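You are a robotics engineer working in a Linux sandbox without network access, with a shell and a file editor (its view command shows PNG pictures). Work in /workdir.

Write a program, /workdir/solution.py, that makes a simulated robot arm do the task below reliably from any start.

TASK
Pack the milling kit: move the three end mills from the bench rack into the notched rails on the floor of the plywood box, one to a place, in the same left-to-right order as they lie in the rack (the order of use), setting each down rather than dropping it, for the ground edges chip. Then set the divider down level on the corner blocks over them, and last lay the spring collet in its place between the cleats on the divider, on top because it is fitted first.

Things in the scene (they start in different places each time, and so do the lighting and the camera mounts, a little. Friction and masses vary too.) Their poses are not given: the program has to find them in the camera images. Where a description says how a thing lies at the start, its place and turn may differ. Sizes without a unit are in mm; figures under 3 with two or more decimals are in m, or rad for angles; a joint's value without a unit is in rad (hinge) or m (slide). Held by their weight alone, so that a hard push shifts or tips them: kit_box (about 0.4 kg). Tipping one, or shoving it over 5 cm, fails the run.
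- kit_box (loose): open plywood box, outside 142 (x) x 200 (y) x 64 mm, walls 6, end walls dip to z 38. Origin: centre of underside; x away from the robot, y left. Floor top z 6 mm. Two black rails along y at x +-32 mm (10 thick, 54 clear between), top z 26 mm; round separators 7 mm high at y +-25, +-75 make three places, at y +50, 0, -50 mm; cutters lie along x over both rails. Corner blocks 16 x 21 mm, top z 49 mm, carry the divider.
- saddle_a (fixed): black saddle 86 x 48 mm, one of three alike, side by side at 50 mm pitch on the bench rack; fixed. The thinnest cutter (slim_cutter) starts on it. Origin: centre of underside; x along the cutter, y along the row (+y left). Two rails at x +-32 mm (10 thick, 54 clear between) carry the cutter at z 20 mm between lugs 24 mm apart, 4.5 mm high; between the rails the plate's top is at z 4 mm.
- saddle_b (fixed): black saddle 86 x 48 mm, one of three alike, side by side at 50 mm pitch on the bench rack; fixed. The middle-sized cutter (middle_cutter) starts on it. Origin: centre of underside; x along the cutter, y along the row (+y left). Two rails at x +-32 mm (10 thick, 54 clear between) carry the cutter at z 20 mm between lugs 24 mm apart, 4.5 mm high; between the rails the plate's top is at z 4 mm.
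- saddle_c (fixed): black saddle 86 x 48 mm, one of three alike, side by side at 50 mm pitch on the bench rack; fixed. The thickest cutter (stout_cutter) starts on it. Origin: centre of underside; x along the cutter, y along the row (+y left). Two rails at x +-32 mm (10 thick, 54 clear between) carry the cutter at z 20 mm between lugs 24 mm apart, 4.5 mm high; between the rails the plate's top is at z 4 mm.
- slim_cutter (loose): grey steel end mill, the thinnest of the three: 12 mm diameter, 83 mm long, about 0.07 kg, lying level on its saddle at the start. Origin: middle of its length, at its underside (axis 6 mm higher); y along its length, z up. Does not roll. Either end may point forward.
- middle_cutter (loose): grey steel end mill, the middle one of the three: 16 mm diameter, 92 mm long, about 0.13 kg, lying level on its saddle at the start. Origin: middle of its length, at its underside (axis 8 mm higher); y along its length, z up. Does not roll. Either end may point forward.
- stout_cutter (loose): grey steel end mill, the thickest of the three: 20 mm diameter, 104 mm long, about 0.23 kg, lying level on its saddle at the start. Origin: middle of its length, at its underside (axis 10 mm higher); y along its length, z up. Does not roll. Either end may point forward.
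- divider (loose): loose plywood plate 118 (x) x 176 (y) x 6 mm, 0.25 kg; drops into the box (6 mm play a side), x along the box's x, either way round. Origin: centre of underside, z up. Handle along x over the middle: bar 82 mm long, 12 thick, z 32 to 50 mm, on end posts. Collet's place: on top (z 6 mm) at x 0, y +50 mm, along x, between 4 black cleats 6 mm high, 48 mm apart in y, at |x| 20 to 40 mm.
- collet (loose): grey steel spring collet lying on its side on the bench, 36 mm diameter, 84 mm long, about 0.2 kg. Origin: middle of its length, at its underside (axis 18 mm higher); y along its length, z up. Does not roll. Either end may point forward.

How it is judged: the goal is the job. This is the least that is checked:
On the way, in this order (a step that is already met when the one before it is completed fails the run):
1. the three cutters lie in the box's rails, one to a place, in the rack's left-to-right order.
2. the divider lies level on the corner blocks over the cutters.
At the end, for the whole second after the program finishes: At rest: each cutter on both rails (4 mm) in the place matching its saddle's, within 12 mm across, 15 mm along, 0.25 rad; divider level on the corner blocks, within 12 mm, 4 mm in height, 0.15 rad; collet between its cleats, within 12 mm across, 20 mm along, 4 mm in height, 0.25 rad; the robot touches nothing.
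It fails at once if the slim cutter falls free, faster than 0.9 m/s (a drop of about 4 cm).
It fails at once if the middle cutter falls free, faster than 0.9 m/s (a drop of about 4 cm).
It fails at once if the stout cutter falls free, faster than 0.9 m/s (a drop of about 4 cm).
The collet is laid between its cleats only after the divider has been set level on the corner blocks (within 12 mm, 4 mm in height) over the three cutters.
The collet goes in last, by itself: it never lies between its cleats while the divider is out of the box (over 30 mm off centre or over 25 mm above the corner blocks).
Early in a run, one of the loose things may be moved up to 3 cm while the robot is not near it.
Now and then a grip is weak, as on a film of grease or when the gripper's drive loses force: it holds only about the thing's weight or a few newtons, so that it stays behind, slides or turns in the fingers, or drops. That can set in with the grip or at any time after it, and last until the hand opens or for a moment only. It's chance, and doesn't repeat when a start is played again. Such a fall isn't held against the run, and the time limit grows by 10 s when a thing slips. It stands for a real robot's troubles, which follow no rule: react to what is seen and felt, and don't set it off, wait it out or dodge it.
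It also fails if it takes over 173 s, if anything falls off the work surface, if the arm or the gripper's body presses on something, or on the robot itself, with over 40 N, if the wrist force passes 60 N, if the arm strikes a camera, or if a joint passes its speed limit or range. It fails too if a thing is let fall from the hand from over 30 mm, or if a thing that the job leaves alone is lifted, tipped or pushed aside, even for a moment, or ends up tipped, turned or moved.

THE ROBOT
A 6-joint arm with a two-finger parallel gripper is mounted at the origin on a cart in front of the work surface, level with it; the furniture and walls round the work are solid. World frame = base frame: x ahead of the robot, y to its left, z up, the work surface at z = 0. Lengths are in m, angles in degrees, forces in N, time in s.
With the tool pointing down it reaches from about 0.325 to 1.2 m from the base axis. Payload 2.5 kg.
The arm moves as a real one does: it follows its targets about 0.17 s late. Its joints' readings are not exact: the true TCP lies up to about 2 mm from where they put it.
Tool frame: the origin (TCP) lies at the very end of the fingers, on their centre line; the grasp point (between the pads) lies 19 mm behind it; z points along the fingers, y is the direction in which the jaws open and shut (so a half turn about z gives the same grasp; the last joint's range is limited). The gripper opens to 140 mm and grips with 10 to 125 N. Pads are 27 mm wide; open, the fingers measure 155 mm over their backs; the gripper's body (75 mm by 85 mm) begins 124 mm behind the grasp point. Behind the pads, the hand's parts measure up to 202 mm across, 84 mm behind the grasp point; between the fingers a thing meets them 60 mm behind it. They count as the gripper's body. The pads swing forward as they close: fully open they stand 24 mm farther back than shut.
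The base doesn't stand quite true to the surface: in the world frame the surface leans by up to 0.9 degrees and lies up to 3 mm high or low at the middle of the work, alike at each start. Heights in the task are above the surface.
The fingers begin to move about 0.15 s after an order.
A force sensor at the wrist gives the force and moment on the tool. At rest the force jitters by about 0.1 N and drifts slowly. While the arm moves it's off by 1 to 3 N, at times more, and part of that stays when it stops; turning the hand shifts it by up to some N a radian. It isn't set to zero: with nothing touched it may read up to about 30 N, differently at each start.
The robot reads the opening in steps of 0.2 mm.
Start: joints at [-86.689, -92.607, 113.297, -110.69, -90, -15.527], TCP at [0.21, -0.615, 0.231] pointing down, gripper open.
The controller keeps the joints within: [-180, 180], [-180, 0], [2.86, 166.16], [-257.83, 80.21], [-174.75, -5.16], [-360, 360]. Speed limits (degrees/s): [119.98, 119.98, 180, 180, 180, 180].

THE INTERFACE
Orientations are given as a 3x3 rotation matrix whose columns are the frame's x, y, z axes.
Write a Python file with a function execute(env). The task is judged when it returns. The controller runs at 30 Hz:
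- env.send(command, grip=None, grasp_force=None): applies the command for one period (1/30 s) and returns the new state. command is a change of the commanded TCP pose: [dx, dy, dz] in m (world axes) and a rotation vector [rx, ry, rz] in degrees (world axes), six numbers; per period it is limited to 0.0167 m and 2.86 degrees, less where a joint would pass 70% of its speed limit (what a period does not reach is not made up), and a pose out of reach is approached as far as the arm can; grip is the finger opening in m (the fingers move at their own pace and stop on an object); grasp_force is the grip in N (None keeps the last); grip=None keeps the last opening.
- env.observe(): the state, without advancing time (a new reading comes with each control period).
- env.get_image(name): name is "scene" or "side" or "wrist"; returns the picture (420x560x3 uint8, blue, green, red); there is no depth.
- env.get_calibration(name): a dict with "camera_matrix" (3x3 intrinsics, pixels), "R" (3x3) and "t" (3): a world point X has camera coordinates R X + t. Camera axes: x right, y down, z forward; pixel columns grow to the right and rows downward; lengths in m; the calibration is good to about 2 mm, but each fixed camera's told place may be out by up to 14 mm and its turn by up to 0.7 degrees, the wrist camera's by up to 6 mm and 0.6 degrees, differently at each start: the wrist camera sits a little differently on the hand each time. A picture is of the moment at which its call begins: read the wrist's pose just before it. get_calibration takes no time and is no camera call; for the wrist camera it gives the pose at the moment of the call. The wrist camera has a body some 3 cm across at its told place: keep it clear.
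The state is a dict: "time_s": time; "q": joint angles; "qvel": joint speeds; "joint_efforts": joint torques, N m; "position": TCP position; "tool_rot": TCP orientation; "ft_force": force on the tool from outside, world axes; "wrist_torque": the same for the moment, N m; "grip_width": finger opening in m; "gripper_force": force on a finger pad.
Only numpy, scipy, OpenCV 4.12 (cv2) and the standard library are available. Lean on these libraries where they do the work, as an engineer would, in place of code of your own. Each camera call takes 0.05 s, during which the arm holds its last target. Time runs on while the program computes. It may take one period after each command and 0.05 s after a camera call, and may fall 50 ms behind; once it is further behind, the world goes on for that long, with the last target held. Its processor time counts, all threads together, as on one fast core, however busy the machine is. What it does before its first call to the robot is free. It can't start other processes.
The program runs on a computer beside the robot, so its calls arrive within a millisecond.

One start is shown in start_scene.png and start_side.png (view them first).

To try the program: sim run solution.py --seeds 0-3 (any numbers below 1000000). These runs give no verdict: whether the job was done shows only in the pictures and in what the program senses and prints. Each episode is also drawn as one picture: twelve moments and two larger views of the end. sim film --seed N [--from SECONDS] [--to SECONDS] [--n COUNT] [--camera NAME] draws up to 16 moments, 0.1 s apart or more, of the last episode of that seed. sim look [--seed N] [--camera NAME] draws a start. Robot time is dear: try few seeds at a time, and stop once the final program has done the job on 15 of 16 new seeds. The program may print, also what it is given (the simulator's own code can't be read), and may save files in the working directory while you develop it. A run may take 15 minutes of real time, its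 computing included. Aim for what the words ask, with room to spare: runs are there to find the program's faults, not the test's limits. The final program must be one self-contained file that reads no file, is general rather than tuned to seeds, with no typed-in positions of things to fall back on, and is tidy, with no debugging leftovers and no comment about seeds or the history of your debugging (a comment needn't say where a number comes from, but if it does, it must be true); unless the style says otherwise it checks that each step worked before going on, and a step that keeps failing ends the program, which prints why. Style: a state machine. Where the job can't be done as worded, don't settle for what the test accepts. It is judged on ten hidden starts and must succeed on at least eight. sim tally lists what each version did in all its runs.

View /workdir/start_scene.png

View /workdir/start_side.png

```bash
cd /workdir; ls -la; sim --help; sim run --help; sim look --help; sim film --help; nproc; python3 -c "import cv2, scipy, numpy; print(cv2.__version__, scipy.__version__, numpy.__version__)"
```

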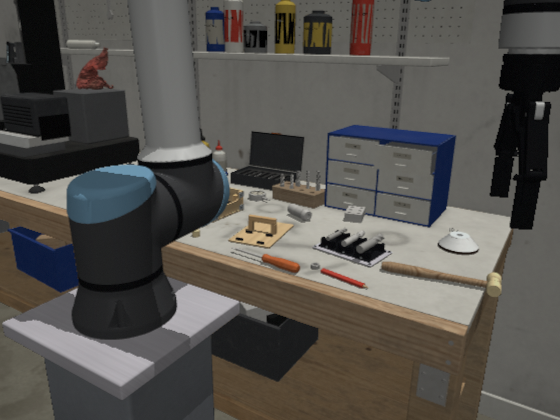

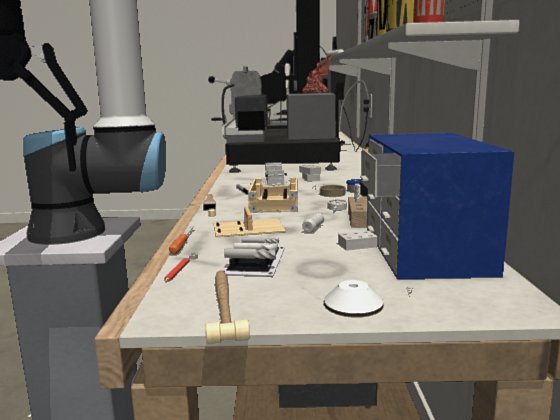

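```text
total 568
drwxr-xr-x  3 agent agent   4096 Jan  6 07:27 .
drwxr-xr-x 23 root  root    4096 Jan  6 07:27 ..
drwxr-xr-x  2 agent agent   4096 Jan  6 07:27 pics
-rw-r--r--  1 agent agent 282065 Jan  1  1970 start_scene.png
-rw-r--r--  1 agent agent 285289 Jan  1  1970 start_side.png
usage: sim [-h] {run,look,film,tally} ...

positional arguments:
  {run,look,film,tally}

options:
  -h, --help            show this help message and exit
usage: sim run [-h] [--seeds SEEDS] [--film] program

positional arguments:
  program

options:
  -h, --help     show this help message and exit
  --seeds SEEDS
  --film
usage: sim look [-h] [--seed SEED] [--camera CAMERA]

options:
  -h, --help       show this help message and exit
  --seed SEED
  --camera CAMERA
usage: sim film [-h] [--seed SEED] [--from START] [--to STOP] [--n N]
                [--camera CAMERA]

options:
  -h, --help       show this help message and exit
  --seed SEED
  --from START
  --to STOP
  --n N
  --camera CAMERA
4
4.12.0 1.16.1 2.3.5
```

```bash
cd /workdir; for s in 1 2 3; do sim look --seed $s; done; sim look --seed 1 --camera wrist; ls pics
```

```text
picture: /workdir/pics/look_1.png
picture: /workdir/pics/look_2.png
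picture: /workdir/pics/look_3.png
picture: /workdir/pics/look_4.png
look_1.png
look_2.png
look_3.png
look_4.png
```

View /workdir/pics/look_1.png

View /workdir/pics/look_2.png

View /workdir/pics/look_3.png

View /workdir/pics/look_4.png

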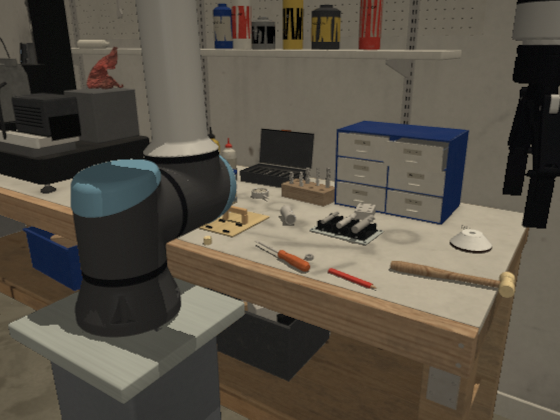

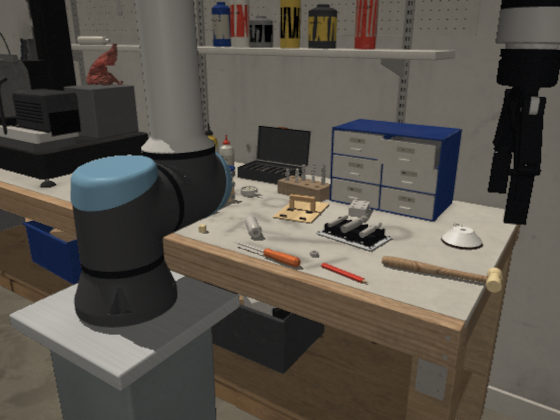

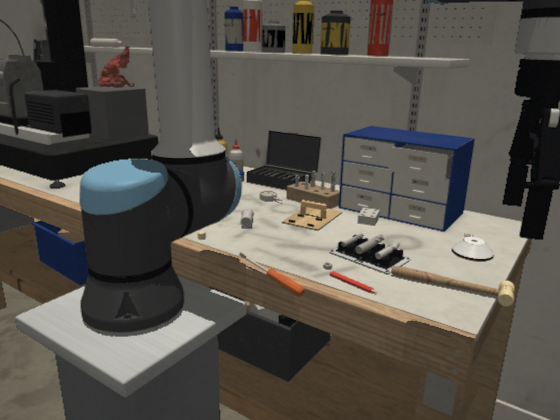

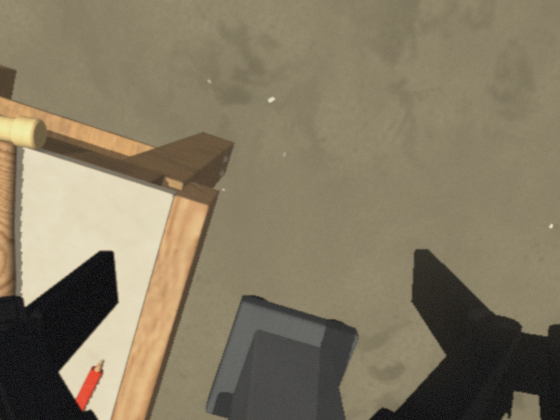

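```bash
cd /workdir; mkdir -p dev data; cat > dev/p0.py <<'E'
import numpy as np
def execute(env):
    np.set_printoptions(precision=4,suppress=True)
    s=env.observe(); print(s)
    for n in ("scene","side","wrist"):
        c=env.get_calibration(n); print(n,c, 'pos',-np.array(c['R']).T@c['t'])
    R=np.array(s['tool_rot']);p=np.array(s['position'])
    print('cam in tool',R.T@(-np.array(c['R']).T@c['t']-p),R.T@np.array(c['R']).T)
E
sim run dev/p0.py --seeds 0
```

```text
seed 0: ran (1.3 s)
  peaks (forces smoothed over 0.04 s; joint_speed as a share of its limit): {'wrist_N': 0.03, 'joint_speed': 0.0}
  printed:
    {'time_s': 0.0, 'q': array([ -86.6897,  -92.6078,  113.2989, -110.6893,  -90.0003,  -15.5303]), 'qvel': array([ 0.0747, -0.021 , -0.0819, -0.0618, -0.0604, -0.0092]), 'joint_efforts': array([ -0.4429, -40.1338, -44.6977,  -4.2811,  -0.0413,   0.0084]), 'position': array([ 0.2099, -0.6152,  0.2312]), 'tool_rot': array([[ 0.3229, -0.9464, -0.    ],
           [-0.9464, -0.3229,  0.    ],
           [-0.    , -0.    , -1.    ]]), 'ft_force': array([  3.8982,   7.5762, -12.6955]), 'wrist_torque': array([ 0.2531, -0.0132,  0.0707]), 'gripper_force': 0.0, 'grip_width': 0.13991900000000002}
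    scene {'camera_matrix': array([[473.2228,   0.    , 285.9312],
           [  0.    , 473.2228, 206.2373],
           [  0.    ,   0.    ,   1.    ]]), 'R': array([[ 0.5362, -0.8435, -0.0309],
           [-0.2819, -0.1445, -0.9485],
           [ 0.7956,  0.5173, -0.3152]]), 't': array([-0.3025,  0.1968,  0.9254])} pos [-0.5186 -0.7054  0.469 ]
    side {'camera_matrix': array([[508.2987,   0.    , 273.6209],
           [  0.    , 508.2987, 211.3634],
           [  0.    ,   0.    ,   1.    ]]), 'R': array([[ 0.9999,  0.0049, -0.0157],
           [-0.0143, -0.2218, -0.975 ],
           [-0.0082,  0.9751, -0.2217]]), 't': array([-0.5439,  0.0565,  1.3279])} pos [ 0.5555 -1.2797  0.3409]
    wrist {'camera_matrix': array([[446.1022,   0.    , 287.1888],
           [  0.    , 446.1022, 210.5195],
           [  0.    ,   0.    ,   1.    ]]), 'R': array([[-0.9466, -0.3225,  0.0009],
           [-0.3141,  0.9223,  0.2252],
           [-0.0734,  0.2129, -0.9743]]), 't': array([-0.0068,  0.6037,  0.6063])} pos [ 0.2277 -0.688   0.4548]
    cam in tool [ 0.0747  0.0066 -0.2236] [[-0.0004 -0.9743 -0.2251]
     [ 1.     -0.0006  0.0008]
     [-0.0009 -0.2251  0.9743]]
1 run
```

```bash
cd /workdir; cat > dev/p1.py <<'E'
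import numpy as np, cv2, pickle, os, glob
from scipy.spatial.transform import Rotation as Rot
def down(yaw): 
    c,s=np.cos(yaw),np.sin(yaw)
    return np.array([[c,s,0],[s,-c,0],[0,0,-1.]])
def execute(env):
    s=env.observe(); P=[np.array(s['position']),np.array(s['tool_rot'])]
    def go(p,yaw,grip=None):
        p=np.array(p,float);R=down(np.radians(yaw))
        d=p-P[0]; rv=Rot.from_matrix(R@P[1].T).as_rotvec(degrees=True)
        n=int(max(np.linalg.norm(d)/0.35*1.875,np.linalg.norm(rv)/80*1.875,0.4)*30)+1
        u=np.linspace(0,1,n+1);u=u**3*(10-15*u+6*u*u)
        for k in np.diff(u): env.send(np.r_[d*k,rv*k],grip)
        P[:]=p,R
        for i in range(14): s=env.send(np.zeros(6),grip)
        print(s['time_s'],s['position']-p,np.round(s['q']),s['ft_force'])
    out=[]
    def snap(n='wrist'):
        s=env.observe();c=env.get_calibration(n);out.append(dict(n=n,s=s,c=c,im=env.get_image(n)))
    snap('side');snap('scene')
    go([0.5,-0.3,0.25],0);snap()
    go([0.5,-0.3,0.12],0);snap()
    go([0.52,0,0.25],0);snap()
    go([0.52,0,0.25],80);snap()
    go([0.52,0,0.12],0);snap()
    go([0.52,0.28,0.25],0);snap()
    go([0.52,0.28,0.13],0);snap()
    go([0.52,0.28,0.13],-80,0.04);snap();snap('side');snap('scene')
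    k=len(glob.glob('/workdir/data/s*.pkl'))
    pickle.dump(out,open(f'/workdir/data/s{k}.pkl','wb'))
E
sim run dev/p1.py --seeds 0; cat > dev/show.py <<'E'
import pickle,sys,cv2,numpy as np
d=pickle.load(open(sys.argv[1],'rb'))
ims=[v['im'] for v in d if v['n']=='wrist']
while len(ims)%3: ims.append(0*ims[0])
cv2.imwrite('pics/v.png',np.vstack([np.hstack(ims[i:i+3]) for i in range(0,len(ims),3)]))
E
python3 dev/show.py data/s0.pkl
```

View /workdir/pics/v.png

```text
seed 0: ran (18.43 s)
  peaks (forces smoothed over 0.04 s; joint_speed as a share of its limit): {'wrist_N': 1.92, 'joint_speed': 0.43}
  printed:
    2.8667 [ 1.08973700e-06 -4.75464106e-05  1.74471249e-05] [ -48. -100.  118. -108.  -90.  -48.] [  1.61601279   6.5051285  -12.73471012]
    4.0833 [-2.03320188e-06 -3.54429435e-05  7.92979213e-05] [ -48.  -94.  127. -123.  -90.  -48.] [  1.56346238   6.58975975 -12.66761534]
    6.3667 [ 8.56932103e-06 -1.52793822e-05 -9.45872949e-06] [ -20. -107.  123. -106.  -90.  -20.] [  1.64783997   6.57626587 -12.85771448]
    8.7833 [5.57941363e-06 7.99761982e-06 3.02599738e-05] [ -20. -107.  123. -106.  -90. -100.] [  2.22804068   3.95210499 -12.75670821]
    11.2 [ 2.98220011e-05 -6.66132703e-06  3.06460048e-05] [ -20. -101.  133. -122.  -90.  -20.] [  1.66006643   6.64777287 -12.71306702]
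    13.3833 [ 2.69205660e-06 -3.64742930e-05  1.75593513e-05] [  11.  -99.  117. -108.  -90.   11.] [  1.70745051   6.54527351 -12.81717494]
    14.5667 [ 2.84529168e-05 -2.97325976e-05  8.82324051e-05] [  11.  -94.  126. -122.  -90.   11.] [  1.70979153   6.45626524 -12.56742479]
    16.9833 [-8.90159188e-06 -2.39896662e-05 -6.22368076e-06] [  11.  -94.  126. -122.  -90.   91.] [  4.29594412   7.63781244 -12.60473442]
seed 0 drawn, picture: /workdir/pics/film_2_0.png
1 run
```

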